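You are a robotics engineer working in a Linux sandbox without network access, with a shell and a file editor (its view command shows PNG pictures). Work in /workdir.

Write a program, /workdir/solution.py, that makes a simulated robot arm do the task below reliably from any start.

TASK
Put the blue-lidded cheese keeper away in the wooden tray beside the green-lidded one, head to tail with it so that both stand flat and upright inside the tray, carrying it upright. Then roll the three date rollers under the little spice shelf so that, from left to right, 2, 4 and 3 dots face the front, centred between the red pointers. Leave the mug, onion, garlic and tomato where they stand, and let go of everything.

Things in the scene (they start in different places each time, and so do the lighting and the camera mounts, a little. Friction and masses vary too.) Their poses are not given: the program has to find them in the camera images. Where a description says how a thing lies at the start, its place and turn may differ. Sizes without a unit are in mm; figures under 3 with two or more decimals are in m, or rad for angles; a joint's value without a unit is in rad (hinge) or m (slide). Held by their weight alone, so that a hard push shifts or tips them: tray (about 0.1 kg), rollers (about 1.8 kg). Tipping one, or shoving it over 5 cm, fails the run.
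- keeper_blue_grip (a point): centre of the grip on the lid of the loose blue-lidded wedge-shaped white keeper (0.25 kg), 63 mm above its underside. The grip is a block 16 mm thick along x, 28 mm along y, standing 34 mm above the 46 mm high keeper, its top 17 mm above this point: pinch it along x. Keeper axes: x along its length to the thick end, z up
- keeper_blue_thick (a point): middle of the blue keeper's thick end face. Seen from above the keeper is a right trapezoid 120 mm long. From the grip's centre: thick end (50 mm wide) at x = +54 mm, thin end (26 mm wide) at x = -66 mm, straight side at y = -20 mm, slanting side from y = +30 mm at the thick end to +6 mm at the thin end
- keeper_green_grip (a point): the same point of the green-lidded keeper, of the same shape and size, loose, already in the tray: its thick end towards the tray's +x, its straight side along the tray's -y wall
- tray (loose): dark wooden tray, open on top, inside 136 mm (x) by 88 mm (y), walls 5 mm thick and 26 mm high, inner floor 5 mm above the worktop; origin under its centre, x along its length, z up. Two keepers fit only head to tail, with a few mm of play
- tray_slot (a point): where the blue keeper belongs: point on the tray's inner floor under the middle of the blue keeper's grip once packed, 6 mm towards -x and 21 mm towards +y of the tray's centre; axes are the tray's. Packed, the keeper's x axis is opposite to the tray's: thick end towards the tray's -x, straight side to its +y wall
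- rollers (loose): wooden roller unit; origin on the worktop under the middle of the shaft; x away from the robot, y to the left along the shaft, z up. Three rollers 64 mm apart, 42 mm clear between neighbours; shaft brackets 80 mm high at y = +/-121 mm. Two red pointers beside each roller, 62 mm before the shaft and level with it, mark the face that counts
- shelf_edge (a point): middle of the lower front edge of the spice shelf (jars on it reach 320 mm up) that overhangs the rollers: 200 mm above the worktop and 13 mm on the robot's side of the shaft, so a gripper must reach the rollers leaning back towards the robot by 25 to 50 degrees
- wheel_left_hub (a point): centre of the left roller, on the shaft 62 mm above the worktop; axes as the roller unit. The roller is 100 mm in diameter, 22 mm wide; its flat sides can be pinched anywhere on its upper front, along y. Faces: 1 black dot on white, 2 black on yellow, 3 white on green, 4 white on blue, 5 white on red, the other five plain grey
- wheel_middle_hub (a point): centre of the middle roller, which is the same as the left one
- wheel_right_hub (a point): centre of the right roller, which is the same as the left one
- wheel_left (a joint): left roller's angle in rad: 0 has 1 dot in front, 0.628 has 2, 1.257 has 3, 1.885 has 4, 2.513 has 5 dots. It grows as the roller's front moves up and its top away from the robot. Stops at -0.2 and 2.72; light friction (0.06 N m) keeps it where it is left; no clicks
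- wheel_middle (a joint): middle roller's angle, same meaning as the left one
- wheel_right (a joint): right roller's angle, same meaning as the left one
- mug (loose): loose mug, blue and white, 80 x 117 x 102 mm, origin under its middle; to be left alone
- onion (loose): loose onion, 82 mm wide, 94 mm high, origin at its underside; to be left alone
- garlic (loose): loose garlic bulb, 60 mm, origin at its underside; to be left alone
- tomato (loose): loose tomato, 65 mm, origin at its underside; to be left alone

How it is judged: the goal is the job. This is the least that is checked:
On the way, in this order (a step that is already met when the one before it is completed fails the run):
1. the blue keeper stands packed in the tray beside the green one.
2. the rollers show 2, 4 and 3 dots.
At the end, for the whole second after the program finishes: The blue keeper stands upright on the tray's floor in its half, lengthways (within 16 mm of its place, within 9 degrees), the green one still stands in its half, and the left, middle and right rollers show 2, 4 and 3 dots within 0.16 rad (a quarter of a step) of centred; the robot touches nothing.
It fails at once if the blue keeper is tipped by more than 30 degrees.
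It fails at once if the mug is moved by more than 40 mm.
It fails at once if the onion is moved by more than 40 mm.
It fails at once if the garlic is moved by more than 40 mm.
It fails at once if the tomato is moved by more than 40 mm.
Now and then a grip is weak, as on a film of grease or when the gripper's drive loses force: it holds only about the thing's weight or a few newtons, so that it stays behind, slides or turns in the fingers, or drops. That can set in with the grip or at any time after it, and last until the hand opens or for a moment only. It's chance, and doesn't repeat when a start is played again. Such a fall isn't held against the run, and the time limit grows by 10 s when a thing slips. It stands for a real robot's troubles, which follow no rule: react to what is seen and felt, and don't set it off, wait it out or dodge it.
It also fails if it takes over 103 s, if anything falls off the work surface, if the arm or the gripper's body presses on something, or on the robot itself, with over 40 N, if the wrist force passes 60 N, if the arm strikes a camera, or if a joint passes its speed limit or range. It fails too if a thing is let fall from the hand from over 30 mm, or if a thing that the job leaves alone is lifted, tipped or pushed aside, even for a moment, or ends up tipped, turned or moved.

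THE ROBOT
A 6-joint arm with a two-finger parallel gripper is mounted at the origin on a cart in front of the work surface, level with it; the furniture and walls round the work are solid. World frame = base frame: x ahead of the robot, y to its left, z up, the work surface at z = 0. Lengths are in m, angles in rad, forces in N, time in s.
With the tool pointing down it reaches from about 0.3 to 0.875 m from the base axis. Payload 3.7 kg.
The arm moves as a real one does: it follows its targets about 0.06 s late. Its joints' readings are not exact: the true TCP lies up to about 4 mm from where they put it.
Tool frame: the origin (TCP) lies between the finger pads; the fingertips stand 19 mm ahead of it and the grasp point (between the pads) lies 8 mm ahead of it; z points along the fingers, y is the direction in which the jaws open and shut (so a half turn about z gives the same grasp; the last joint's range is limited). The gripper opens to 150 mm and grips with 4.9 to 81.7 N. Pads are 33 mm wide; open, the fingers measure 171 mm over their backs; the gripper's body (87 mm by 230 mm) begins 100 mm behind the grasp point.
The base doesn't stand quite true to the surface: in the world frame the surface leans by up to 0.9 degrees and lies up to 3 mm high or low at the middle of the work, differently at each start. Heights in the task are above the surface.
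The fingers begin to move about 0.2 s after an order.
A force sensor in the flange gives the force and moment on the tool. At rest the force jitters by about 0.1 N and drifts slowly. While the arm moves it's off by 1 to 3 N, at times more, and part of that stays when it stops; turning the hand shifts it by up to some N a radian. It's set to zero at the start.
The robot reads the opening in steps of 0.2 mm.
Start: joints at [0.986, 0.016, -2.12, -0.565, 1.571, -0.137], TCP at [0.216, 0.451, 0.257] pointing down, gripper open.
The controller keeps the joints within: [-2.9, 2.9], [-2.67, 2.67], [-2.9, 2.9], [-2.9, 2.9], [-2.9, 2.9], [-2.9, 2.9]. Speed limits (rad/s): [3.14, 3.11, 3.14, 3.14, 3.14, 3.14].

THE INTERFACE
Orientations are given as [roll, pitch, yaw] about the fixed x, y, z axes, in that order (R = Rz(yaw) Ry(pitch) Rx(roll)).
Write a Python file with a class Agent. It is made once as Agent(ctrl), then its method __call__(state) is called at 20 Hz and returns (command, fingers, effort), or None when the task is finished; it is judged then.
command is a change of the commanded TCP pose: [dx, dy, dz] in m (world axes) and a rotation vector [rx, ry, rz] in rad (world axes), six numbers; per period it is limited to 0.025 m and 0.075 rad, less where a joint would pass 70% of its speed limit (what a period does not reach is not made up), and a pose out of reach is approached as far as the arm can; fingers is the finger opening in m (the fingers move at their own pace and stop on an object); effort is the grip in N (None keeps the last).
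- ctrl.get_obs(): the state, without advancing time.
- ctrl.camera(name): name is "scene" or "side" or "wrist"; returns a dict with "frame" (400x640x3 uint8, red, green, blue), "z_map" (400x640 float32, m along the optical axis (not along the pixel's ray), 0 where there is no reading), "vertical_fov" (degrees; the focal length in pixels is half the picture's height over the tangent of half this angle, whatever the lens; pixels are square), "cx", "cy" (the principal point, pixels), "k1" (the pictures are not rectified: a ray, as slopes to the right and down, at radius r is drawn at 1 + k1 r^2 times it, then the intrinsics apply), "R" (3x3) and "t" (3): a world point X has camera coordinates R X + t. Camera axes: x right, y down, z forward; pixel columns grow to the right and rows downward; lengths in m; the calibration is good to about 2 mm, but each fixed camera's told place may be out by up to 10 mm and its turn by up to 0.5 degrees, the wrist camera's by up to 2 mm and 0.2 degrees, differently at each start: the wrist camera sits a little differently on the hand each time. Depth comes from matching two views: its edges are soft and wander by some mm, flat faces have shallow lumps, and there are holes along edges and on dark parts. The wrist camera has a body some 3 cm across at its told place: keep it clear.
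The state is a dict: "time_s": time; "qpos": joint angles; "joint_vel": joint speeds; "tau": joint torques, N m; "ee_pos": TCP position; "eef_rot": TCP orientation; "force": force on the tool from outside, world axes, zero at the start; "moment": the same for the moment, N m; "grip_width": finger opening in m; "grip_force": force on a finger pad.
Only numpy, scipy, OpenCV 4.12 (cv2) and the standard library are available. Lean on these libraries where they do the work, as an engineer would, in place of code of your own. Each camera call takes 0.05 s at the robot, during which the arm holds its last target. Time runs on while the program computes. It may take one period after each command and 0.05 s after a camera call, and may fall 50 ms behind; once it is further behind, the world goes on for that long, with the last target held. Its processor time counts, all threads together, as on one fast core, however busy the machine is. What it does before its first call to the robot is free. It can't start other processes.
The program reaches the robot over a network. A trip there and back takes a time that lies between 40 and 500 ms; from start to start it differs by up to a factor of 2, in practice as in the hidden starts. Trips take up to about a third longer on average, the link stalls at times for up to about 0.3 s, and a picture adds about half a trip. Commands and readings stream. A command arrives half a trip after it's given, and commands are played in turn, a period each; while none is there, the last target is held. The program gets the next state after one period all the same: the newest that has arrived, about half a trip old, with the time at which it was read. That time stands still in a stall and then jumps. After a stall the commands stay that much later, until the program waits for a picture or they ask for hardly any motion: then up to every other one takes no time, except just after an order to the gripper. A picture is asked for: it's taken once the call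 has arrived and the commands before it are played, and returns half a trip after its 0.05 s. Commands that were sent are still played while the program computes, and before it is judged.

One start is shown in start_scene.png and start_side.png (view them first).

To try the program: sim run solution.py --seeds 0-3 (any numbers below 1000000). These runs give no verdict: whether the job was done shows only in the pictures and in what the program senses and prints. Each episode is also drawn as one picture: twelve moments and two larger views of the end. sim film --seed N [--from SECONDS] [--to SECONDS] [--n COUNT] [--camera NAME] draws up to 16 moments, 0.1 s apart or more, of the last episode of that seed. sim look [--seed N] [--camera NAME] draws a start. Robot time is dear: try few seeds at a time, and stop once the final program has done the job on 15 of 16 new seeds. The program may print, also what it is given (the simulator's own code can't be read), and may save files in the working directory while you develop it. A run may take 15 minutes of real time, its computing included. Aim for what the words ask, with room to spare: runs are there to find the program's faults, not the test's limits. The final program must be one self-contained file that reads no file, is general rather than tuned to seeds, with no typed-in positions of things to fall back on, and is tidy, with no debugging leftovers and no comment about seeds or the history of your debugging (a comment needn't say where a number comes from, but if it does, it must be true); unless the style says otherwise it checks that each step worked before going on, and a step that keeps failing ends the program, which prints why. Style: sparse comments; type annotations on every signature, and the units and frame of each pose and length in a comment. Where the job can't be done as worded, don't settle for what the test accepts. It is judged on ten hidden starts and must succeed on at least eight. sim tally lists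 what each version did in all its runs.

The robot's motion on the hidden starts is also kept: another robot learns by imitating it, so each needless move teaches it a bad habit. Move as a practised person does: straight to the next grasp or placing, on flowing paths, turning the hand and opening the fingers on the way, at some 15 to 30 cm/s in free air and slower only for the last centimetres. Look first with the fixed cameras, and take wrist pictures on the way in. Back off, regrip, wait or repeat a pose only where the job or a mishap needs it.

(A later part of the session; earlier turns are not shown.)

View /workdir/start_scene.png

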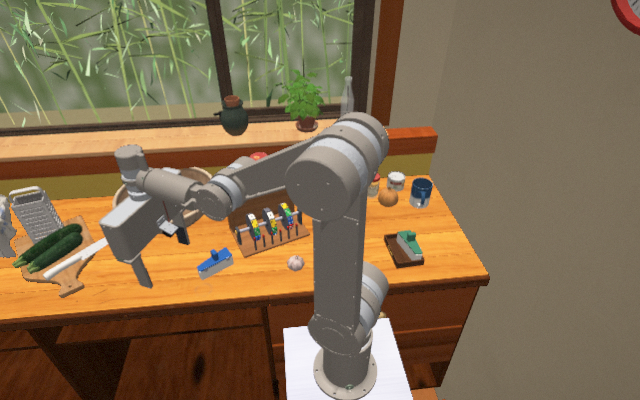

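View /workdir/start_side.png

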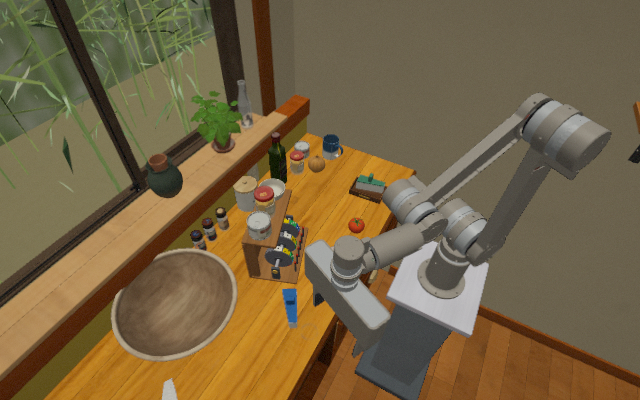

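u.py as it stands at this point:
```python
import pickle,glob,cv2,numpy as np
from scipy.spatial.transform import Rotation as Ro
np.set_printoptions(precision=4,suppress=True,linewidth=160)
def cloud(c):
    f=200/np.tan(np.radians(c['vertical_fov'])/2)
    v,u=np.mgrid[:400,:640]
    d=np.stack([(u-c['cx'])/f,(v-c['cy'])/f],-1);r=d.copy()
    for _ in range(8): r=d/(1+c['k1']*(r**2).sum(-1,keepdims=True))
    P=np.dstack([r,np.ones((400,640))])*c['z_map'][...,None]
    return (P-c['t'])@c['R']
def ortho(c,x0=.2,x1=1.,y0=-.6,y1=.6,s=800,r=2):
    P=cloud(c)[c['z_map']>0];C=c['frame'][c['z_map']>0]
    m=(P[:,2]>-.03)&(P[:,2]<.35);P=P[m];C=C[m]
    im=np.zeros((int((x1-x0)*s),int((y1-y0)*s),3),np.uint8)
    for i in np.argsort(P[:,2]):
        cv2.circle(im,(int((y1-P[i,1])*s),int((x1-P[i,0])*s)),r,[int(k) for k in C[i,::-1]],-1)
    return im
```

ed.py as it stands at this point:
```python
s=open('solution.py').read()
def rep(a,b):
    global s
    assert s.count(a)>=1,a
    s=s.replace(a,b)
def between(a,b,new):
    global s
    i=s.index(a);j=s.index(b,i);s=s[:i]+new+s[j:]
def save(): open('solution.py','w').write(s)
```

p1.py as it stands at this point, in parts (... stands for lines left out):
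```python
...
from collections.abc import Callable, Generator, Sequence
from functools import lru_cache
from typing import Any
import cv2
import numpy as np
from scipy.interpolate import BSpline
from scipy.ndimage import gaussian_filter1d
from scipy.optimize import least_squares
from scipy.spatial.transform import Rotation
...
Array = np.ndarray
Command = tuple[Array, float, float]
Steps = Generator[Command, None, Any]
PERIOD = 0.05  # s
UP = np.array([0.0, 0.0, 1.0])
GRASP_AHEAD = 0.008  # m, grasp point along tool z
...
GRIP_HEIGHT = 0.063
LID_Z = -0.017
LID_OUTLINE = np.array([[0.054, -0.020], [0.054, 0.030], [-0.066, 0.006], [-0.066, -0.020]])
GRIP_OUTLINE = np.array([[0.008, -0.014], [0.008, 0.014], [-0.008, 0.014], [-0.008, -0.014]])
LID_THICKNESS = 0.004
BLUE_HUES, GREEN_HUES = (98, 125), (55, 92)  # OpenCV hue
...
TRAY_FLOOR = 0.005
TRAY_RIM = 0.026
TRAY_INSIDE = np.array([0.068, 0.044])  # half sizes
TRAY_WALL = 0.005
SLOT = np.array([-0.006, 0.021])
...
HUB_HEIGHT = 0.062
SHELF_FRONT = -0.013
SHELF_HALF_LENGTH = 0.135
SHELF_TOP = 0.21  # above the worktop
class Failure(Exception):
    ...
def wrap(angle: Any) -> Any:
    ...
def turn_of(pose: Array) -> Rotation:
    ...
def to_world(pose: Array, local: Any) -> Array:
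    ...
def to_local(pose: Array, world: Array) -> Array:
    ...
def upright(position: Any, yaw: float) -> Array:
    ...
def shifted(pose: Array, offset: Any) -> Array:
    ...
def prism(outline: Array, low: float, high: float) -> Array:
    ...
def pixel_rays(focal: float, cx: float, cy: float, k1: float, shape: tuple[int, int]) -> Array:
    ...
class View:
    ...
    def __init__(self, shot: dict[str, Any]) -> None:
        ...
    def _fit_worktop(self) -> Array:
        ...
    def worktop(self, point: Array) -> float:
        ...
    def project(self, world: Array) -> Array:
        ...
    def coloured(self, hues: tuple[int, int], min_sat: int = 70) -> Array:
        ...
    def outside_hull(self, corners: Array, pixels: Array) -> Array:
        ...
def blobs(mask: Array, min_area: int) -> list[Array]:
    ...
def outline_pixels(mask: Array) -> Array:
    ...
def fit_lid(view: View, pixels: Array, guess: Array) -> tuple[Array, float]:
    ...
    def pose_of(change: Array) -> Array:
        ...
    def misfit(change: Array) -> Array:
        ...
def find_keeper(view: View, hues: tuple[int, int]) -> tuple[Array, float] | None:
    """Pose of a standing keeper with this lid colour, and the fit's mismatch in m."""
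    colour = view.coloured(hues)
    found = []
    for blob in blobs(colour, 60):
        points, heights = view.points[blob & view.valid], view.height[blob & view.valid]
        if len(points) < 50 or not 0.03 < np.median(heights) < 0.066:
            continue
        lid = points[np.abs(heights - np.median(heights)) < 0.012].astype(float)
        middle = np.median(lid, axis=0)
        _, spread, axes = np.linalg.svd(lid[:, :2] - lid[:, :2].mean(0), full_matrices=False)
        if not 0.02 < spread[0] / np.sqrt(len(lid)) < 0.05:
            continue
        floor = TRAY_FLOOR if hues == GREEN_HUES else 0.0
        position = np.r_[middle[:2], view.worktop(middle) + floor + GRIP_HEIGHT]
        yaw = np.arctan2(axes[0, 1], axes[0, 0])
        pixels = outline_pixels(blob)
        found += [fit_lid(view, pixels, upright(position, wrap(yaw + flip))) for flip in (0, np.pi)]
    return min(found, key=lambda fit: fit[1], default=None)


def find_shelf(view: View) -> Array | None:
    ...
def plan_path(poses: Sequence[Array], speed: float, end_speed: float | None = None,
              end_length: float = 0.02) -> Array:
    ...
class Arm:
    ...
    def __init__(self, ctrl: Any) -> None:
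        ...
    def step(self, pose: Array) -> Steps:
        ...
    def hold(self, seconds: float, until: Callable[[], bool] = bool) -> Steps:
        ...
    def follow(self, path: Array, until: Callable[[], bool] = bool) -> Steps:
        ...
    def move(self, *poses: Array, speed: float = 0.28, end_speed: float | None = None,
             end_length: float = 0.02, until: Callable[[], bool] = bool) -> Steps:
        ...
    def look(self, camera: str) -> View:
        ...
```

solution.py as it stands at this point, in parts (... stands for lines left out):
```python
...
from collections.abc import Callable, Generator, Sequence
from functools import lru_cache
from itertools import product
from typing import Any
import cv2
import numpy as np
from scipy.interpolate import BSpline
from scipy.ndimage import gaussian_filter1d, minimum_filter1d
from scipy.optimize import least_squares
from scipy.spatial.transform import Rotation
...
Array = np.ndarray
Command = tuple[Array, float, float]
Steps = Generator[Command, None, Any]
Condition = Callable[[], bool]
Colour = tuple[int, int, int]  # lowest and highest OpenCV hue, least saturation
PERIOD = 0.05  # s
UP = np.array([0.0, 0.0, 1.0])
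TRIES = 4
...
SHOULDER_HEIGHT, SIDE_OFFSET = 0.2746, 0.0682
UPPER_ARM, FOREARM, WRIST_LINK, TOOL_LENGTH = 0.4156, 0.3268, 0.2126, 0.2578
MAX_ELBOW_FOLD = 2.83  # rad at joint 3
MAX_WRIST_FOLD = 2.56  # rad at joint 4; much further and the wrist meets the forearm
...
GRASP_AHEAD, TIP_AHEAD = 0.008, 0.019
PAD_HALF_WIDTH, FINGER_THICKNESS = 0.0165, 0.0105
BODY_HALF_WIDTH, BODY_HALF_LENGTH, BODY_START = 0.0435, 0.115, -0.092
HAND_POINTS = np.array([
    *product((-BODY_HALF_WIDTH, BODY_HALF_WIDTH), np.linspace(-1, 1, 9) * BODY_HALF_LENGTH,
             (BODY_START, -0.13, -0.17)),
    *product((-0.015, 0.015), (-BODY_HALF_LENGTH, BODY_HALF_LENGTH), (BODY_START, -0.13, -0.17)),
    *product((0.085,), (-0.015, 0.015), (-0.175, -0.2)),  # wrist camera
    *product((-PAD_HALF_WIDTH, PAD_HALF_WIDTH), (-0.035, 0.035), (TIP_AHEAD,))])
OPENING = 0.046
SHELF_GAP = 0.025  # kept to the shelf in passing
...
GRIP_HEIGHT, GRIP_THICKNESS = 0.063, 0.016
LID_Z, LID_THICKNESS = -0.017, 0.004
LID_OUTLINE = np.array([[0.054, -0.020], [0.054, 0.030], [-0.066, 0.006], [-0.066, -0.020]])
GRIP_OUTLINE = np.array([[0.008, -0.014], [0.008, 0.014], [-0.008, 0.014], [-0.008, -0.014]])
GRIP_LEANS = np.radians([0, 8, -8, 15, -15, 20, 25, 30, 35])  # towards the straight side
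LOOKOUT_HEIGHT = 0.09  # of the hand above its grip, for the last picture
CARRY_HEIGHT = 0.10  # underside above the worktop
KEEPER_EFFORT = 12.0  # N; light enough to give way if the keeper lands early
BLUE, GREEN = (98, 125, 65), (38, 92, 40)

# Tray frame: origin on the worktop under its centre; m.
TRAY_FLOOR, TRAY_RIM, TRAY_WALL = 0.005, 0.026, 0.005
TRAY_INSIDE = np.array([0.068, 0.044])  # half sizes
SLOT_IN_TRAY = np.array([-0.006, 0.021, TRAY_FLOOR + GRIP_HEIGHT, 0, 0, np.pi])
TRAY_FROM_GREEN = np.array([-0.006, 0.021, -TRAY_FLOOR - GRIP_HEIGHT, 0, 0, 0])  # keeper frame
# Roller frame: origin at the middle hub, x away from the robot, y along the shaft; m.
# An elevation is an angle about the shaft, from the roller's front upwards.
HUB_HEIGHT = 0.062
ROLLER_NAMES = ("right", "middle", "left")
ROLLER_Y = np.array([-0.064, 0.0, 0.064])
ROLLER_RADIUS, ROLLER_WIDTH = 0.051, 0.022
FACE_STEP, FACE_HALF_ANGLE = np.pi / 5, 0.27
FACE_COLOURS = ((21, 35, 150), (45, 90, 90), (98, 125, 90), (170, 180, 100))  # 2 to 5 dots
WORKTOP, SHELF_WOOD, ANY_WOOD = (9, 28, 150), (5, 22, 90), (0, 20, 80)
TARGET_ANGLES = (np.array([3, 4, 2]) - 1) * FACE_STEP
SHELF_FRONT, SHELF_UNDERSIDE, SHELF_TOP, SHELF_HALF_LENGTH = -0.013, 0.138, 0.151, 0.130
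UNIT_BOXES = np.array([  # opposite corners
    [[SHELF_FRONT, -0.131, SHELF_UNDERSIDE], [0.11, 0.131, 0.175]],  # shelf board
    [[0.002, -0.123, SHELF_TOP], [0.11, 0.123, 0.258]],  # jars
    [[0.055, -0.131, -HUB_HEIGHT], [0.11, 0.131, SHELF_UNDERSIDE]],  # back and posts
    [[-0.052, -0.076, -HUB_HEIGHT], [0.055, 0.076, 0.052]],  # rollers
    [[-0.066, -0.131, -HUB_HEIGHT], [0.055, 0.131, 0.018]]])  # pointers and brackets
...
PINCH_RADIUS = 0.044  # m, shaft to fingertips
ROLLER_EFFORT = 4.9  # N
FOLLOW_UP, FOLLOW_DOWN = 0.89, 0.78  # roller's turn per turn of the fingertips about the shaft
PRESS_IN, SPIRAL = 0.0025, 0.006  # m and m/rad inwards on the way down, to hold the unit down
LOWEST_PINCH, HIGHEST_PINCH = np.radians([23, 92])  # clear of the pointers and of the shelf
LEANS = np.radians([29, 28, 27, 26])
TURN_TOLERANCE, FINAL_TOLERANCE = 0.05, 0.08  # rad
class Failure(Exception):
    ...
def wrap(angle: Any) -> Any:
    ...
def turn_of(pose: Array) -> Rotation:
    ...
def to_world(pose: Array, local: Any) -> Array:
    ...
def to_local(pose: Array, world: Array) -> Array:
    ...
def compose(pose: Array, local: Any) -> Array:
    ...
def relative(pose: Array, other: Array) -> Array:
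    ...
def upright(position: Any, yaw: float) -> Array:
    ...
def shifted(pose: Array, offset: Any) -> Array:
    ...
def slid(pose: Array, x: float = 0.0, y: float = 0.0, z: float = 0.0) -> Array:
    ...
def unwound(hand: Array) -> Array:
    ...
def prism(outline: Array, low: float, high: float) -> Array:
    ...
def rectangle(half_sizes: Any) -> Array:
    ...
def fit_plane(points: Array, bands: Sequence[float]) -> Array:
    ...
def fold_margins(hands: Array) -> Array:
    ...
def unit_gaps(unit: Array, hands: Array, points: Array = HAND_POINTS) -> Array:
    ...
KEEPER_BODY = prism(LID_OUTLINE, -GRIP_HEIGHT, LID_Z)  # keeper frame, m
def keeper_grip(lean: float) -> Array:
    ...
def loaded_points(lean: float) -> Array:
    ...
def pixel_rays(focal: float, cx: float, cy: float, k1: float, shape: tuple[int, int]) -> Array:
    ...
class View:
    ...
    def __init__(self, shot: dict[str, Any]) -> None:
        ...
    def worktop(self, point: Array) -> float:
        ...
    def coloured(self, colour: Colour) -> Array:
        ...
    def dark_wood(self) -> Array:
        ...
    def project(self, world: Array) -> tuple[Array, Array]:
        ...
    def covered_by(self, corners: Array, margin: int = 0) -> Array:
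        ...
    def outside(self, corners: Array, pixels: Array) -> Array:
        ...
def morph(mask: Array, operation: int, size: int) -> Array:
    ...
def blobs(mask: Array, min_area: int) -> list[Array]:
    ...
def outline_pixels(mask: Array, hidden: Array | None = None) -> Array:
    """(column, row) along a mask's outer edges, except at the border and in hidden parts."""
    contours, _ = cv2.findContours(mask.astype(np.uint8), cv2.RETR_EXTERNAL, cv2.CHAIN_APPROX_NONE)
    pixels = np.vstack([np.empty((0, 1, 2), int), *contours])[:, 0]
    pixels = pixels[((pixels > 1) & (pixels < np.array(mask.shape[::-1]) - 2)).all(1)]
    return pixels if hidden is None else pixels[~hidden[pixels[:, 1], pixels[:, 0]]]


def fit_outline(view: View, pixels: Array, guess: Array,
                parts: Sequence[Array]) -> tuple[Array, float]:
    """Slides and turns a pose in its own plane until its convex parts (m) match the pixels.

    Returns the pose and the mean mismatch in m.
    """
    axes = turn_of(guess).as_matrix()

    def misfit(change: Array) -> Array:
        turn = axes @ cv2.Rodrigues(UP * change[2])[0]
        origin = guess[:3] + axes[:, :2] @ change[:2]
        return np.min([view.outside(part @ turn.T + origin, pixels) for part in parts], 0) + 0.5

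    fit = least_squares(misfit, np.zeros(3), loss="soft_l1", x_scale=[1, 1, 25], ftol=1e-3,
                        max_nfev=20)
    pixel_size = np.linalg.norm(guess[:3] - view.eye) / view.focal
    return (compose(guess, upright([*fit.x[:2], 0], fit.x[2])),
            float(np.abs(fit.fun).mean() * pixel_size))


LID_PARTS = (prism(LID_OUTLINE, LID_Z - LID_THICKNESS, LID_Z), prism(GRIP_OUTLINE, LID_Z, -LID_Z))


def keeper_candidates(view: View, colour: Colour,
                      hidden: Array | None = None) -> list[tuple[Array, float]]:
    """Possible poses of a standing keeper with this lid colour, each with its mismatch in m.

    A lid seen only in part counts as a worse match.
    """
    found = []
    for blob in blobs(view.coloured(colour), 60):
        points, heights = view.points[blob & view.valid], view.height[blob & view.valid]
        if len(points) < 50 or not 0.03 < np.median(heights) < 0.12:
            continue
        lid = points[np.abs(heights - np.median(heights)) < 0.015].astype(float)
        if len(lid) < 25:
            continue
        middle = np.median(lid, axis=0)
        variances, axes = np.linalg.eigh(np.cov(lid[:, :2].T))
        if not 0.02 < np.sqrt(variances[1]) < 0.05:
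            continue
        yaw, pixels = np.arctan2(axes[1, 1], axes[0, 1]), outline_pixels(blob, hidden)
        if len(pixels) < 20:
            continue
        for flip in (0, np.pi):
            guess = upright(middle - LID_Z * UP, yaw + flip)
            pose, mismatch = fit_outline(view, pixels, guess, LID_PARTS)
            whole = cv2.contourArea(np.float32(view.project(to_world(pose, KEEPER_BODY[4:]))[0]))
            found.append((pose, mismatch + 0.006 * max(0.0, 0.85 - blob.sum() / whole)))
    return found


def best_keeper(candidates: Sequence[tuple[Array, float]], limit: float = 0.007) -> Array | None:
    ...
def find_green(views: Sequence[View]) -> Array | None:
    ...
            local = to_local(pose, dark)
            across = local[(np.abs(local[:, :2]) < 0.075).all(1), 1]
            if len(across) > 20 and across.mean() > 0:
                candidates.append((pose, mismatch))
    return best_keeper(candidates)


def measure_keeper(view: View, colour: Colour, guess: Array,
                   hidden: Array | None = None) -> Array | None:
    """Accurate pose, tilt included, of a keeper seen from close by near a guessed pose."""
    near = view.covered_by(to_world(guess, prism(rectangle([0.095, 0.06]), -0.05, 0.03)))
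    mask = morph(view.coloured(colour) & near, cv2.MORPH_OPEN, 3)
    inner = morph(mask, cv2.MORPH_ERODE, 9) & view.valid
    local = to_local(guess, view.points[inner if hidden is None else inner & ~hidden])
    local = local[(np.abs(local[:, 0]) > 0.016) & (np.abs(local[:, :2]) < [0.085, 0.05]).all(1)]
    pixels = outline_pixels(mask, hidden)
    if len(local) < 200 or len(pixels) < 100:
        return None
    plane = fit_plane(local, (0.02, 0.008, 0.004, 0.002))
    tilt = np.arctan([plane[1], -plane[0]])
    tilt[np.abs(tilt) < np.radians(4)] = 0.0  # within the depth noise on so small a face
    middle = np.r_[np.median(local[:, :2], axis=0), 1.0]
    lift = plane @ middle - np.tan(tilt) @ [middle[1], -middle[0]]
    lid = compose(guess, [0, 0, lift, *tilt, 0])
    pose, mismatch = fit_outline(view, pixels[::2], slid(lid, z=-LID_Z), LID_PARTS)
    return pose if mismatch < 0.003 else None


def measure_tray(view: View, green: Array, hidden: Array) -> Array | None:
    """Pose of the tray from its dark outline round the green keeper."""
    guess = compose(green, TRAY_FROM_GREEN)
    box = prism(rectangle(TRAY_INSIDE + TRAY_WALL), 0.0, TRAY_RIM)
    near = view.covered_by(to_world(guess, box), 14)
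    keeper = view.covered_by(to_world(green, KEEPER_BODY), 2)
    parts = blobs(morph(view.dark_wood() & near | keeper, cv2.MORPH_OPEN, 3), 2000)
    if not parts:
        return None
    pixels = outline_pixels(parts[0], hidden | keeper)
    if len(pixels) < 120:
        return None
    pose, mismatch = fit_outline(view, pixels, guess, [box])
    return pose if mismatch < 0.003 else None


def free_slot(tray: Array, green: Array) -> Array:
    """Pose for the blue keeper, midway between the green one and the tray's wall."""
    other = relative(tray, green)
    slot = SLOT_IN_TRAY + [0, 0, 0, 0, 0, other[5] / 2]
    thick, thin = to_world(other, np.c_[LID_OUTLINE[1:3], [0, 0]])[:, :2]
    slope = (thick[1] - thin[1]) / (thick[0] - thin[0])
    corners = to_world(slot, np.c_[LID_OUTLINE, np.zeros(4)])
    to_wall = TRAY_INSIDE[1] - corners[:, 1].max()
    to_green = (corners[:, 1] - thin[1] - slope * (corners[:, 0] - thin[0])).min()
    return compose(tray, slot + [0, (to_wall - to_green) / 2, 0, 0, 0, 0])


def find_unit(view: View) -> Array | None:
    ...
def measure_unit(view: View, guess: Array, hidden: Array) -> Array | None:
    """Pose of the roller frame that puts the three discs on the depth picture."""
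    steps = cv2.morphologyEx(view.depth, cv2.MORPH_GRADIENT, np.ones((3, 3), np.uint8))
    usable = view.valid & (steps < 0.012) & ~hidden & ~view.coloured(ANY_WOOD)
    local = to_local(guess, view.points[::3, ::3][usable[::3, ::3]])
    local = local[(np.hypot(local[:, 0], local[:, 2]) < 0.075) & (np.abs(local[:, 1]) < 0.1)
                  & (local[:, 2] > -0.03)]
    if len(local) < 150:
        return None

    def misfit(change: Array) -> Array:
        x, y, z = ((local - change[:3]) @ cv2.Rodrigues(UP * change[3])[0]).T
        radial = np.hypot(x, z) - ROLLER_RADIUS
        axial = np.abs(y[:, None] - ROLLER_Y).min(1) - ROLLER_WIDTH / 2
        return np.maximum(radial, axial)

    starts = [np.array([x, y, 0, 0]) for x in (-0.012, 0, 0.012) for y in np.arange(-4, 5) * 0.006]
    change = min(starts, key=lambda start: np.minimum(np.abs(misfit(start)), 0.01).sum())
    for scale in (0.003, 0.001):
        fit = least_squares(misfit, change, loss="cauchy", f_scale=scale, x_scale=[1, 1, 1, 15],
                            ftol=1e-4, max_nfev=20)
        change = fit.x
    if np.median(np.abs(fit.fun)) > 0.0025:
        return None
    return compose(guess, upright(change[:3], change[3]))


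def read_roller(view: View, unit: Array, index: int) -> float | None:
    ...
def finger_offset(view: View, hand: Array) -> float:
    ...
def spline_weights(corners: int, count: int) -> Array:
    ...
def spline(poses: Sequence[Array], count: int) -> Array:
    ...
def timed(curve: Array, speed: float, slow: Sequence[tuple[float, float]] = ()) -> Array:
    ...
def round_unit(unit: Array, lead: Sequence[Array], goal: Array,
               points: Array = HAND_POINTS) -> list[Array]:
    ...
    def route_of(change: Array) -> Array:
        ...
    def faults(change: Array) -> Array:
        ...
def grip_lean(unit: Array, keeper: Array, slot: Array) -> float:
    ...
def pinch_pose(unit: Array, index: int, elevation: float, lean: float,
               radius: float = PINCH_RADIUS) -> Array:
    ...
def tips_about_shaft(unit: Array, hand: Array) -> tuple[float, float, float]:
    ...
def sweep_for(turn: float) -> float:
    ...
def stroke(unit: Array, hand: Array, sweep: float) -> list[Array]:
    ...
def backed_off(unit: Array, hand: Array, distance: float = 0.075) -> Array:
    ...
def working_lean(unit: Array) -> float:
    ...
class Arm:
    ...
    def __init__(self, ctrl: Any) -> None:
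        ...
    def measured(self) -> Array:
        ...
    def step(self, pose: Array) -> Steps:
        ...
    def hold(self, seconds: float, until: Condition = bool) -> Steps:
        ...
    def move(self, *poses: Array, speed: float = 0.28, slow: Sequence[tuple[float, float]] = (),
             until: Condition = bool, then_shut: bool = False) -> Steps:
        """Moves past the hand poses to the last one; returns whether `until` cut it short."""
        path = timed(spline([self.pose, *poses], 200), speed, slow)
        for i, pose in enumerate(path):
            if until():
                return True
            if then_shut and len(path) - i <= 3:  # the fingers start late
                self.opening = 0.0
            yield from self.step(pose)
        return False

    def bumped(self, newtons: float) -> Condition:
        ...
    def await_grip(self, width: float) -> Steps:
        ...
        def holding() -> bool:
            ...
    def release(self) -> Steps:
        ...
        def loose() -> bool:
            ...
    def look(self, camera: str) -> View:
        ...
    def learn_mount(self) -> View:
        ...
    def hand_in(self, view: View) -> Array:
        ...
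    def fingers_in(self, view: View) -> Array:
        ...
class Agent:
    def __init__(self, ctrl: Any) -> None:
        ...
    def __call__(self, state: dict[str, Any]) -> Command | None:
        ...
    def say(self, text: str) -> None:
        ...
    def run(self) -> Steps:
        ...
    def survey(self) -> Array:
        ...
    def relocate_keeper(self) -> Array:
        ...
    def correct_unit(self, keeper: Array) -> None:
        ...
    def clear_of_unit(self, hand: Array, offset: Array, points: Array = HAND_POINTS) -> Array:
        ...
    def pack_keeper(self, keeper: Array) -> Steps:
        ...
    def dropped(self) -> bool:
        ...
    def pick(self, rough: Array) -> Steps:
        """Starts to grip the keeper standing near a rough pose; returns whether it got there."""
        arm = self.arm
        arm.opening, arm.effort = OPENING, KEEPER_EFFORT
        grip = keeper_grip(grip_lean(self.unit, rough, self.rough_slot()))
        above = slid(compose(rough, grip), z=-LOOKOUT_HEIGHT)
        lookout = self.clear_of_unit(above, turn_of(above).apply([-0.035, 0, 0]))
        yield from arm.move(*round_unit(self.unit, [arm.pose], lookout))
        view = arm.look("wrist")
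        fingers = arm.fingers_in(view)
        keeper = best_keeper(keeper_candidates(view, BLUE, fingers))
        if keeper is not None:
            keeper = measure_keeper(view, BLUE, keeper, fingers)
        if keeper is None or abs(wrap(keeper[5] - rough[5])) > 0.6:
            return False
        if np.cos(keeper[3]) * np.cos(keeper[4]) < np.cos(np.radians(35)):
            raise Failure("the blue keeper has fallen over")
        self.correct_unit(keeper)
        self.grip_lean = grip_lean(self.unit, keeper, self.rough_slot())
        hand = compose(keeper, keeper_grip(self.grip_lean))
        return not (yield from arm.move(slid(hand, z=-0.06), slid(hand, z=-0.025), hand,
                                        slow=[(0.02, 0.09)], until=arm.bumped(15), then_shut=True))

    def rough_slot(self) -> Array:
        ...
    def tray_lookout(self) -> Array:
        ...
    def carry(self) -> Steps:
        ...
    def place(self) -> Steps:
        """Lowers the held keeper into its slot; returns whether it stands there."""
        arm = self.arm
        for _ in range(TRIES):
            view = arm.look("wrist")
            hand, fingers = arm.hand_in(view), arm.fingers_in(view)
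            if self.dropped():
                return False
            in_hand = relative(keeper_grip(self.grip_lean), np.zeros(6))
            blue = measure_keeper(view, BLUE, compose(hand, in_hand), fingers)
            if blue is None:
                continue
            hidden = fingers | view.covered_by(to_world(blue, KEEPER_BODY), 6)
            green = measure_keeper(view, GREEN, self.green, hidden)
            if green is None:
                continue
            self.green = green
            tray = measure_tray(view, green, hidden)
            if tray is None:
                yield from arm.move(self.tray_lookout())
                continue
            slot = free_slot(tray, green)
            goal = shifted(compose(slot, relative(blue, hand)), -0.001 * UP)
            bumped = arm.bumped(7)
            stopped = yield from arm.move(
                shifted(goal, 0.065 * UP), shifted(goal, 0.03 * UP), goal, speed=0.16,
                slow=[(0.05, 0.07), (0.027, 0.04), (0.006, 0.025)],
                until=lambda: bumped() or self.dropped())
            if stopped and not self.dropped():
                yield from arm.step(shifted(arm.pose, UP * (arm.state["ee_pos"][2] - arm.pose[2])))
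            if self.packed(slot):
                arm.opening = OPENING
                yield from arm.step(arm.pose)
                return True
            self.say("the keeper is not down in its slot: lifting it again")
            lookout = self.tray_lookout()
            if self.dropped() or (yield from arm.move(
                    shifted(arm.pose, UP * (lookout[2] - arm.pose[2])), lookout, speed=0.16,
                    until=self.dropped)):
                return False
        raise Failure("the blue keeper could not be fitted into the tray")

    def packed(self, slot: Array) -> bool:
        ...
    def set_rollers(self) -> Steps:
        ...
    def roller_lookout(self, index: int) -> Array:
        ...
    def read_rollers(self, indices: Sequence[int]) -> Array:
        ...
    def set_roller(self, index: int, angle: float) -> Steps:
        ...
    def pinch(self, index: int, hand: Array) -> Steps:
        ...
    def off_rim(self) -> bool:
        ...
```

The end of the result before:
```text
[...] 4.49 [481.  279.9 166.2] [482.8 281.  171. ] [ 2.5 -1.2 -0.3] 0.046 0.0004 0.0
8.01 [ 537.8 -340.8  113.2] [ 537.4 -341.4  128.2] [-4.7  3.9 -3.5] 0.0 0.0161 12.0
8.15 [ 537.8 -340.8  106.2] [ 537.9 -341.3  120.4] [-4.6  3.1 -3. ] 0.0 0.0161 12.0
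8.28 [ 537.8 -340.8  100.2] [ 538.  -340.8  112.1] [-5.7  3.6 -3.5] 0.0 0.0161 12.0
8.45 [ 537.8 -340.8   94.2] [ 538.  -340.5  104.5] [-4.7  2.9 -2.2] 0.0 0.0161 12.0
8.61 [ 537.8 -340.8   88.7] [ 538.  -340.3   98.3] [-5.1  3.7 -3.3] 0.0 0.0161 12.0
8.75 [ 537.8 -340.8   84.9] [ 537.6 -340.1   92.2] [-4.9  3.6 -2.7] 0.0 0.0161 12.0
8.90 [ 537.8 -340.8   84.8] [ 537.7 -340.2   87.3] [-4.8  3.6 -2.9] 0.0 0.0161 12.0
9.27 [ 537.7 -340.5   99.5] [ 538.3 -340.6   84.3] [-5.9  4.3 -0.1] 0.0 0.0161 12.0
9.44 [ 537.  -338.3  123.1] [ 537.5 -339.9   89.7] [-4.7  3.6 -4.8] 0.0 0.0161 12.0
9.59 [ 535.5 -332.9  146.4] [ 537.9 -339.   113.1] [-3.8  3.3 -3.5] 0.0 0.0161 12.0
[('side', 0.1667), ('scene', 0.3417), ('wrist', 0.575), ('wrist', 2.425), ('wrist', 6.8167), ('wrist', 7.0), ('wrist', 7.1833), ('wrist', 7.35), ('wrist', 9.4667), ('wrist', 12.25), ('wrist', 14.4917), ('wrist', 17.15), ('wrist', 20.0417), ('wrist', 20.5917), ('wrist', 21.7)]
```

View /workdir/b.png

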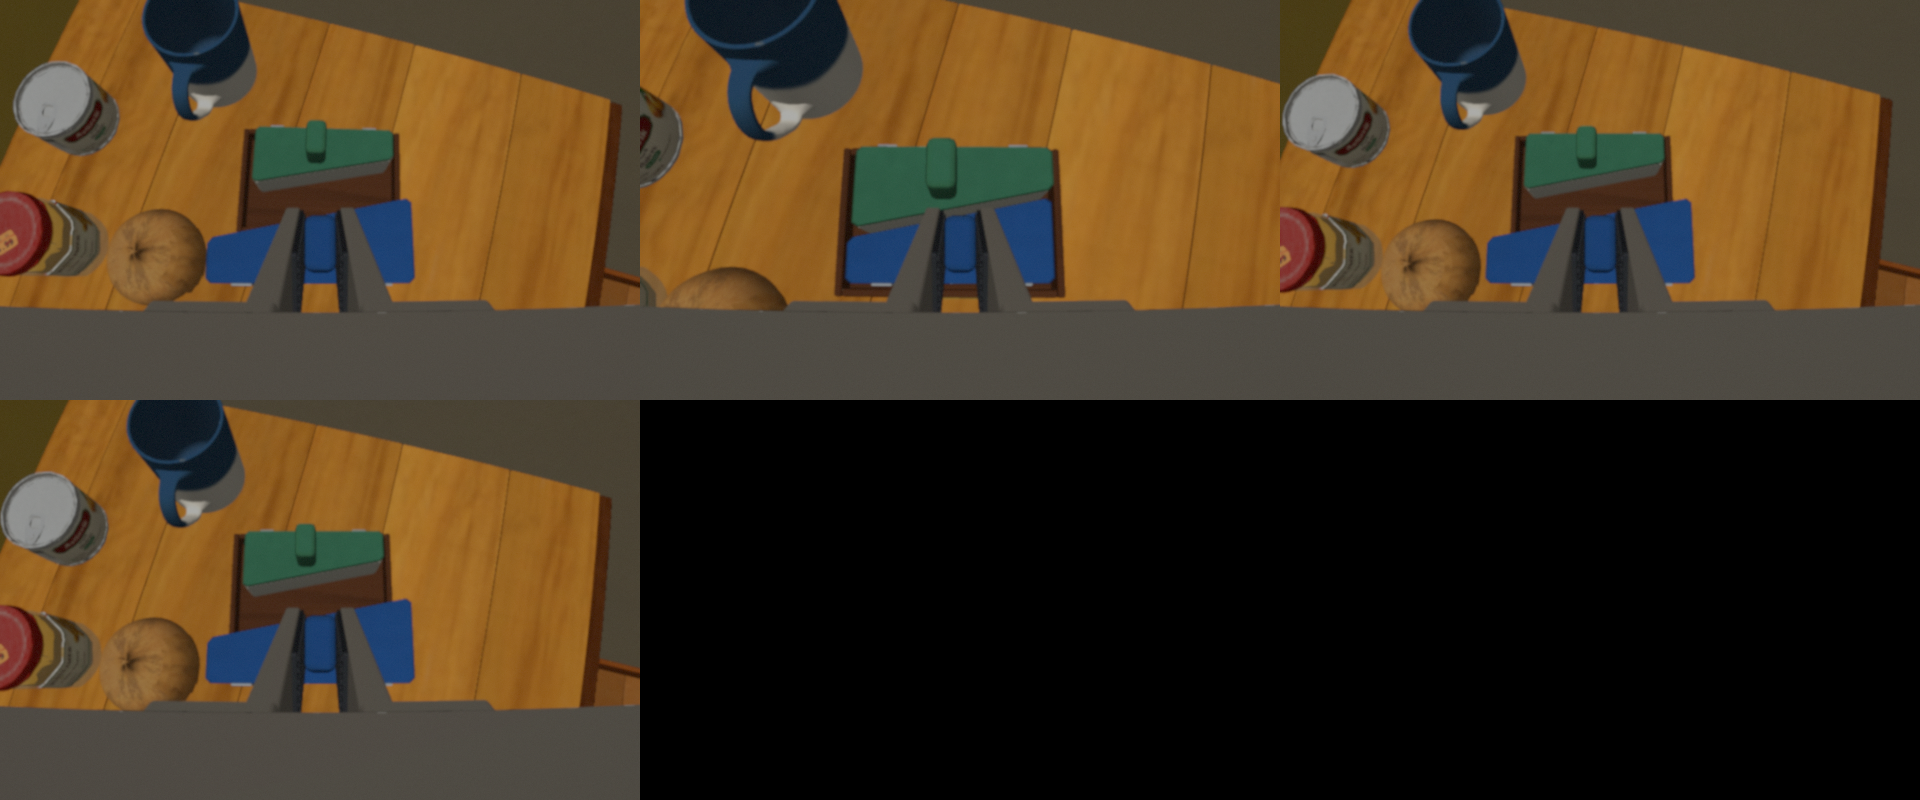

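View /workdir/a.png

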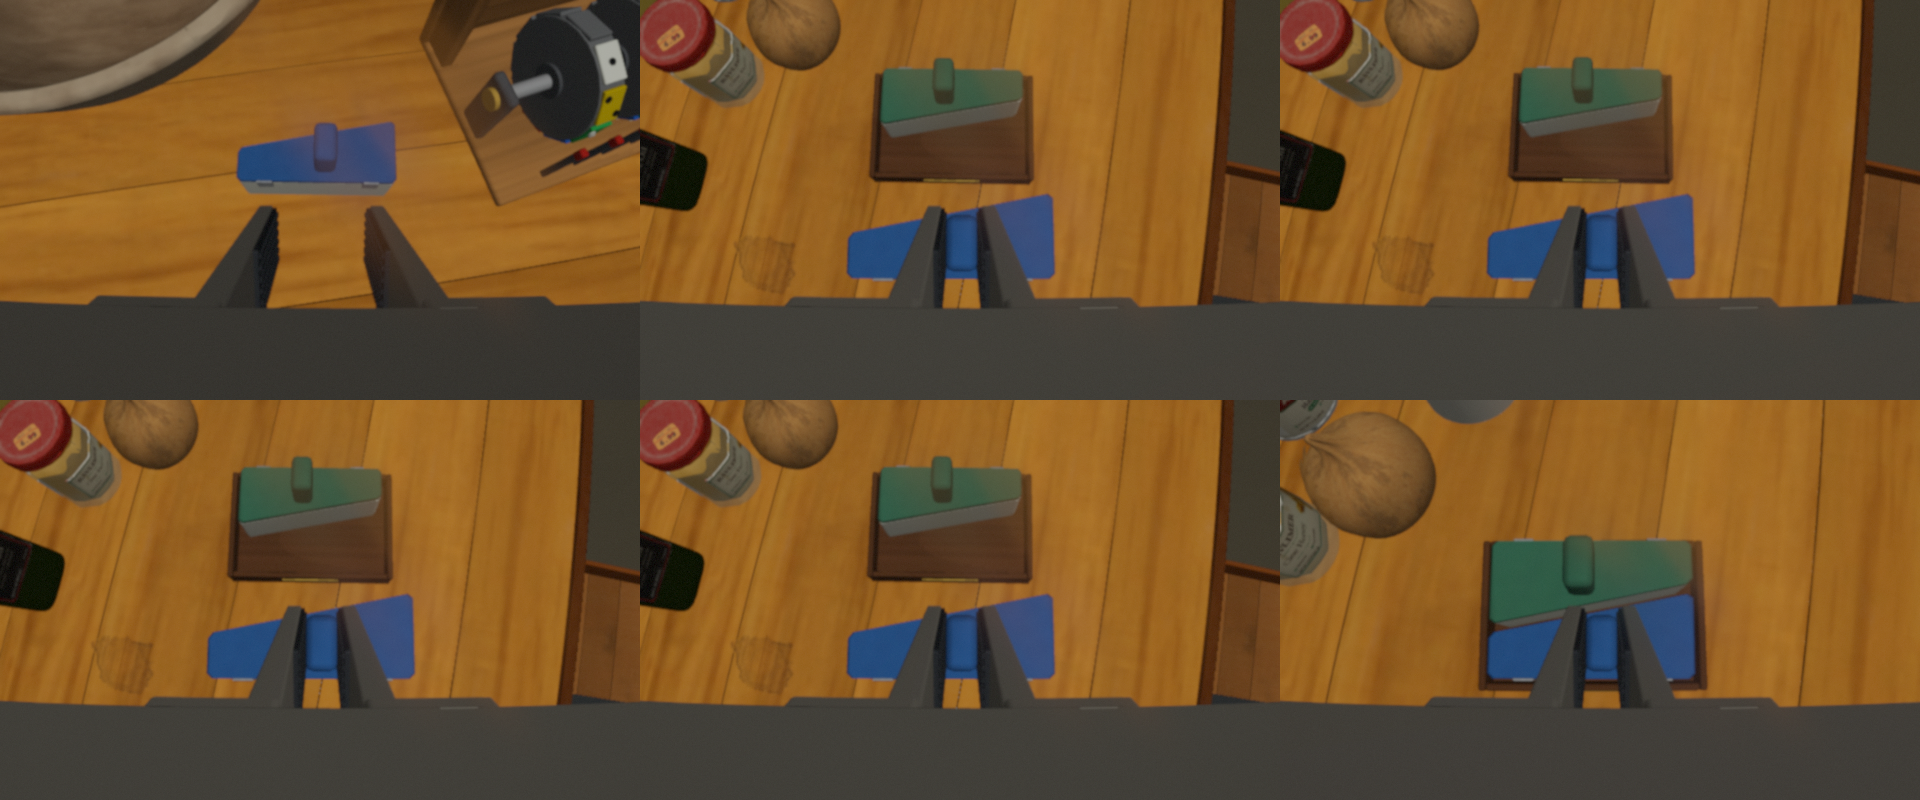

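```bash
cd /workdir; cat > t9.py <<'E'
from u import *
import solution
from solution import *
class C:
    def __init__(s,st):s.st=st
    def get_obs(s):return s.st
fo=solution.fit_outline;ims=[]
def spy(view,pixels,guess,parts):
    p,m=fo(view,pixels,guess,parts);print('   guess',guess,'fit',p,round(m*1e3,2),len(pixels))
    im=cv2.cvtColor(view.hsv,cv2.COLOR_HSV2BGR);im[pixels[:,1],pixels[:,0]]=(0,0,255)
    for q in parts: cv2.polylines(im,[cv2.convexHull(np.int32(view.project(to_world(p,q))[0]))],True,(0,255,255))
    ims.append(im[30:310,170:460]);return p,m
solution.fit_outline=spy
for key,lean,ks in((48424,25,(4,5,6)),(45274,20,(4,5,7))):
    log,shots,txt=pickle.load(open('d/r_%d.pkl'%key,'rb'))
    a=Arm(C(shots[2][2]));v=View(shots[2][1]);a.mount=relative(v.pose,a.measured())
    for k in ks:
        v=View(shots[k][1]);a.state=shots[k][2];h=a.hand_in(v);g=compose(h,relative(keeper_grip(np.radians(lean)),np.zeros(6)));print(key,k,g)
        measure_keeper(v,BLUE,g,a.fingers_in(v))
cv2.imwrite('a.png',cv2.resize(np.vstack([np.hstack(ims[:3]),np.hstack(ims[3:6])]),None,fx=2,fy=2,interpolation=0))
E
python3 t9.py
```

View /workdir/a.png

```text
48424 4 [ 0.53   -0.2933  0.1665  0.002   0.0016 -2.8661]
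   guess [ 0.53   -0.2933  0.166   0.002   0.0016 -2.8661] fit [ 0.5298 -0.2932  0.166   0.0021  0.0016 -2.8619] 0.51 158
48424 5 [ 0.5388 -0.3436  0.0713  0.0013 -0.0004 -2.8939]
   guess [ 0.5388 -0.3436  0.0708  0.0013 -0.0004 -2.8939] fit [ 0.5381 -0.3436  0.0708  0.0013 -0.0004 -2.8974] 3.49 171
48424 6 [ 0.5266 -0.2987  0.1673  0.002   0.0014 -2.8988]
   guess [ 0.5266 -0.2987  0.1668  0.002   0.0014 -2.8988] fit [ 0.5264 -0.2986  0.1668  0.0019  0.0014 -2.9055] 8.01 179
45274 4 [ 0.5039 -0.1233  0.1591  0.0023  0.0036 -2.959 ]
   guess [ 0.5039 -0.1233  0.1585  0.0023  0.0036 -2.959 ] fit [ 0.5034 -0.1237  0.1585  0.0023  0.0036 -2.9542] 1.16 169
45274 5 [ 0.5036 -0.1231  0.1582  0.0019  0.0013 -2.9617]
   guess [ 0.5036 -0.1231  0.1576  0.0019  0.0013 -2.9617] fit [ 0.5031 -0.1235  0.1576  0.0019  0.0013 -2.957 ] 1.17 169
45274 7 [ 0.5033 -0.1231  0.1572  0.0012 -0.0007 -2.962 ]
   guess [ 0.5033 -0.1231  0.1565  0.0012 -0.0007 -2.962 ] fit [ 0.5028 -0.1235  0.1565  0.0012 -0.0007 -2.9584] 1.16 169
```

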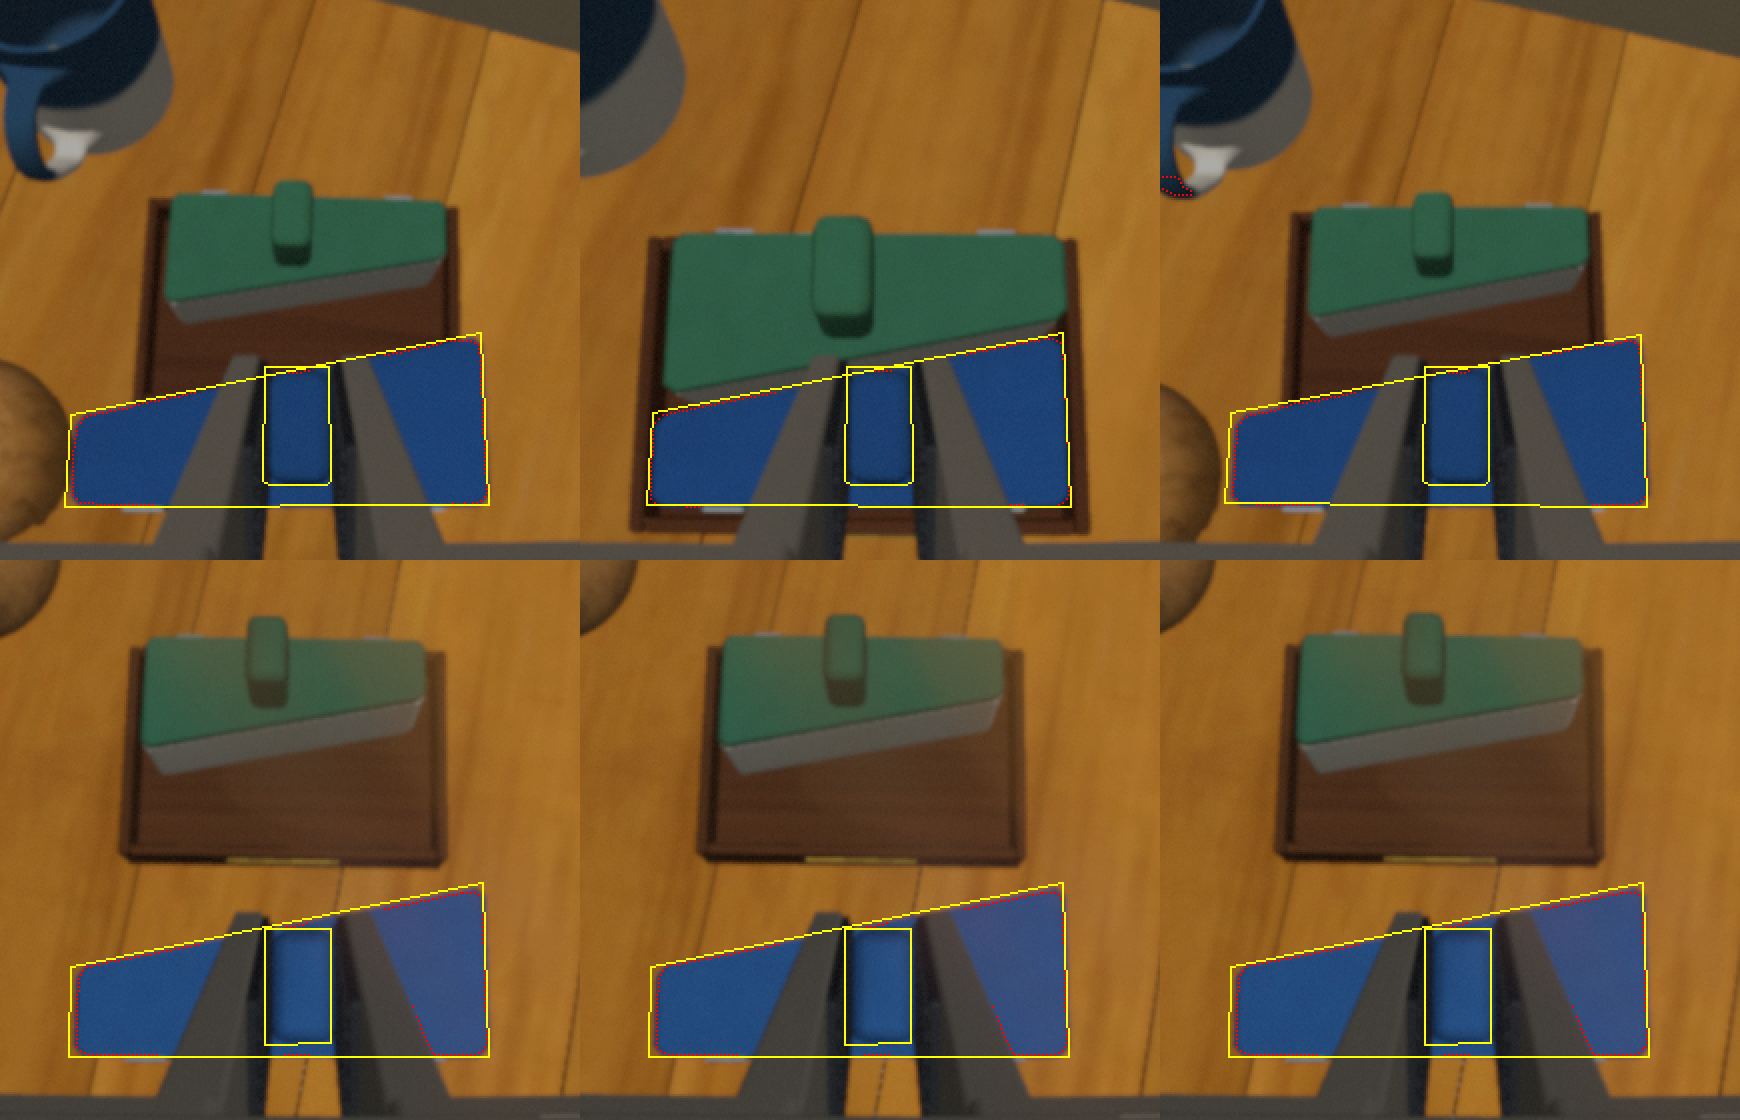

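```bash
cd /workdir; python3 - <<'E'
from ed import *
between("def fit_outline","    axes = turn_of(guess)",'''def fit_outline(view: View, pixels: Array, guess: Array, parts: Sequence[Array],
                losses: Sequence[str] = ("soft_l1", "cauchy")) -> tuple[Array, Array]:
    """Slides and turns a pose in its own plane until its convex parts (m) match the pixels.

    Returns the pose and each pixel's mismatch in m.
    """
''')
between("    fit = least_squares(misfit, np.zeros(3), loss","LID_PARTS = ",'''    change = np.zeros(3)
    for loss in losses:
        change = least_squares(misfit, change, loss=loss, x_scale=[1, 1, 25], ftol=1e-3, max_nfev=20).x
    pixel_size = np.linalg.norm(guess[:3] - view.eye) / view.focal
    return compose(guess, upright([*change[:2], 0], change[2])), np.abs(misfit(change)) * pixel_size


''')
rep("fit_outline(view, pixels, guess, LID_PARTS)\n",'fit_outline(view, pixels, guess, LID_PARTS, ["soft_l1"])\n')
rep("found.append((pose, mismatch + 0.006","found.append((pose, mismatch.mean() + 0.006")
rep("def keeper_candidates(view: View, colour: Colour,\n                      hidden: Array | None = None)","def keeper_candidates(view: View, colour: Colour)")
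rep("outline_pixels(blob, hidden)","outline_pixels(blob)")
between("def measure_keeper","    plane = fit_plane(local",'''def measure_keeper(view: View, colour: Colour, guess: Array, hidden: Array) -> Array | None:
    """Accurate pose, tilt included, of a keeper seen from close by near a guessed pose."""
    mask = np.zeros_like(hidden)
    for blob in blobs(morph(view.coloured(colour), cv2.MORPH_OPEN, 3), 150):
        local = to_local(guess, view.points[blob & view.valid][::5])
        if len(local) and (np.abs(np.median(local, axis=0)) < [0.08, 0.045, 0.06]).all():
            mask |= blob
    local = to_local(guess, view.points[morph(mask, cv2.MORPH_ERODE, 9) & view.valid & ~hidden])
    local = local[np.abs(local[:, 0]) > 0.016]
    pixels = outline_pixels(mask, hidden)
    if len(local) < 200 or len(pixels) < 100:
        return None
''')
rep("""slid(lid, z=-LID_Z), LID_PARTS)
    return pose if mismatch < 0.003 else None""","""slid(lid, z=-LID_Z), LID_PARTS)
    return pose if np.median(mismatch) < 0.0012 else None""")
between("def measure_tray","def free_slot",'''def measure_tray(view: View, green: Array, hidden: Array) -> Array:
    """Pose of the tray from its dark outline or, if that is unclear, from the green keeper."""
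    guess = compose(green, TRAY_FROM_GREEN)
    box = prism(rectangle(TRAY_INSIDE + TRAY_WALL), 0.0, TRAY_RIM)
    near = view.covered_by(to_world(guess, box), 14)
    keeper = view.covered_by(to_world(green, KEEPER_BODY), 2)
    parts = blobs(morph(view.dark_wood() & near | keeper, cv2.MORPH_OPEN, 3), 2000)
    pixels = outline_pixels(parts[0], hidden | keeper) if parts else []
    if len(pixels) < 120:
        return guess
    pose, mismatch = fit_outline(view, pixels, guess, [box])
    plausible = (np.abs(relative(guess, pose)) < [0.009, 0.005, 1, 1, 1, 0.06]).all()
    return pose if plausible and np.percentile(mismatch, 65) < 0.0012 else guess


''')
rep("""            tray = measure_tray(view, green, hidden)
            if tray is None:
                yield from arm.move(self.tray_lookout())
                continue
            slot = free_slot(tray, green)
""","""            slot = free_slot(measure_tray(view, green, hidden), green)
""")
between("        fingers = arm.fingers_in(view)\n        keeper = best_keeper(","            return False\n        if np.cos(keeper[3])","""        keeper = measure_keeper(view, BLUE, rough, arm.fingers_in(view))
        if keeper is None:
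""")
rep("BLUE, GREEN = (98, 125, 65), (38, 92, 40)","BLUE, GREEN = (98, 140, 55), (30, 92, 40)")
rep("((21, 35, 150), (45, 90, 90), (98, 125, 90), (170, 180, 100))","((20, 32, 135), (33, 92, 70), (95, 140, 45), (168, 180, 100))")
rep("WORKTOP, SHELF_WOOD, ANY_WOOD = (9, 28, 150), (5, 22, 90), (0, 20, 80)","WORKTOP, SHELF_WOOD = (9, 28, 140), (5, 22, 80)")
rep(" & ~hidden & ~view.coloured(ANY_WOOD)"," & ~hidden")
save()
E
cat > t10.py <<'E'
from u import *
from solution import *
import os,sys
class C:
    def __init__(s,st):s.st=st
    def get_obs(s):return s.st
rng=np.random.default_rng(1)
def sm(sh,al,c=None):
    if al==0:return View(sh)
    r,cc=np.indices((400,640));c=(rng.uniform(250,390),rng.uniform(40,290)) if c is None else c+rng.normal(0,15,2)
    A=(al*np.exp(-(((cc-c[0])**2+(r-c[1])**2)/(2*50**2))**1.5))[...,None];f=sh['frame'].astype(float)
    return View({**sh,'frame':np.uint8(f*(1-A)+A*np.array([165,105,45]))})
E=[];fl=[]
for f in sorted(glob.glob('d/r_*.pkl'),key=os.path.getmtime)[-21:]:
    log,shots,txt=pickle.load(open(f,'rb'))
    if len(shots)>15 or any('neither' in t for t in txt):continue
    a=Arm(C(shots[2][2]));v=View(shots[2][1]);a.mount=relative(v.pose,a.measured());lean={'48424':25,'45274':20}.get(f[4:9],0)
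    vs=[View(s[1]) for s in shots[:3]];k0=best_keeper([c for v in vs for c in keeper_candidates(v,BLUE)]);g0=find_green(vs[:2]);u0=find_unit(vs[0])
    ref=None
    for al in(0,.45,.45,.45,.55,.55):
        o=[]
        v=sm(shots[3][1],al);a.state=shots[3][2];o.append(measure_keeper(v,BLUE,k0,a.fingers_in(v)))
        if al==0: fl.append(measure_keeper(v,BLUE,compose(k0,[-.012,.002,0,0,0,np.pi]),a.fingers_in(v)) is None)
        v=sm(shots[4][1],al);a.state=shots[4][2];fi=a.fingers_in(v);b=measure_keeper(v,BLUE,compose(a.hand_in(v),relative(keeper_grip(np.radians(lean)),np.zeros(6))),fi);o.append(b)
        hid=fi|v.covered_by(to_world(b if b is not None else ref[1],KEEPER_BODY),6);g=measure_keeper(v,GREEN,g0,hid);o.append(None if g is None else free_slot(measure_tray(v,g,hid),g))
        ang=[]
        for j in(-1,-2,-3):
          if f[4:9]=='48424': ang+=[0]*3;continue
          v=sm(shots[j][1],al);a.state=shots[j][2];u=measure_unit(v,log[-1][3],a.fingers_in(v));ang+=[np.nan if u is None or (x:=read_roller(v,u,i)) is None else x for i in range(3)]
        vv=[sm(shots[i][1],al,vs[i].project(p[:3])[0]) for i,p in((0,[g0,u0,k0][rng.integers(3)]),(1,[g0,k0][rng.integers(2)]))]
        o+=[find_green(vv),find_unit(vv[0]),best_keeper([c for v in vv for c in keeper_candidates(v,BLUE)])]
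        if ref is None: ref=o;ra=np.array(ang);print(f[4:9],[x is not None for x in o],ra[:3].round(2),txt[-2][-22:]);continue
        E.append([al]+[np.nan if x is None else np.abs(relative(r,x)[:3]).max()*1e3+abs(relative(r,x)[5])*60 for x,r in zip(o,ref)]+[np.abs(ang-ra).max()])
E=np.array(E);print('flip rejected',fl)
for al in(.45,.55):
    e=E[E[:,0]==al,1:];print(al,len(e),'none',np.isnan(e).sum(0),'p90',np.nanpercentile(e,90,axis=0).round(2),'max',np.nanmax(e,0).round(2))
E
OMP_NUM_THREADS=1 python3 t10.py
```

```text
46585 [True, True, True, True, True, True] [1.28 1.88 0.62] t [0.62 1.88 1.27] rad
45366 [True, True, True, True, True, True] [1.25 1.86 0.64] t [0.64 1.86 1.25] rad
44875 [True, True, True, True, True, True] [1.3  1.91 0.63] t [0.63 1.91 1.3 ] rad
46948 [True, True, True, True, True, True] [1.3  1.87 0.67] t [0.67 1.86 1.29] rad
47596 [True, True, True, True, True, True] [1.27 1.88 0.66] t [0.66 1.88 1.28] rad
46910 [True, True, True, True, True, True] [1.29 1.9  0.67] t [0.67 1.9  1.29] rad
45737 [True, True, True, True, True, True] [1.29 1.9  0.62] t [0.62 1.9  1.29] rad
46810 [True, True, True, True, True, True] [1.27 1.91 0.65] t [0.64 1.9  1.27] rad
47248 [True, True, True, True, True, True] [1.27 1.89 0.65] t [0.65 1.89 1.28] rad
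47491 [True, True, True, True, True, True] [1.26 1.88 0.66] t [0.66 1.88 1.26] rad
45615 [True, True, True, True, True, True] [1.28 1.89 0.65] t [0.65 1.9  1.27] rad
47662 [True, True, True, True, True, True] [1.3  1.89 0.65] t [0.65 1.88 1.3 ] rad
44660 [True, True, True, True, True, True] [1.25 1.9  0.63] t [0.63 1.9  1.25] rad
48424 [True, True, True, True, True, True] [0 0 0] slot: lifting it again
45274 [True, True, True, True, True, True] [1.29 1.89 0.64] t [0.64 1.88 1.29] rad
47442 [True, True, True, True, True, True] [1.28 1.9  0.62] t [0.62 1.91 1.28] rad
flip rejected [False, False, False, False, False, False, False, False, False, False, False, False, False, True, True, False]
0.45 48 none [5 0 1 3 0 9 0] p90 [ 1.92  0.98  2.94 15.06  0.1  17.29  0.01] max [  3.12   2.59   3.75  19.56   0.85 790.84   0.01]
0.55 32 none [5 0 0 8 0 7 0] p90 [  2.46   1.97   3.58  13.09   0.2  423.5    0.01] max [  3.39   6.71   5.73  17.97   0.85 788.35   0.01]
```

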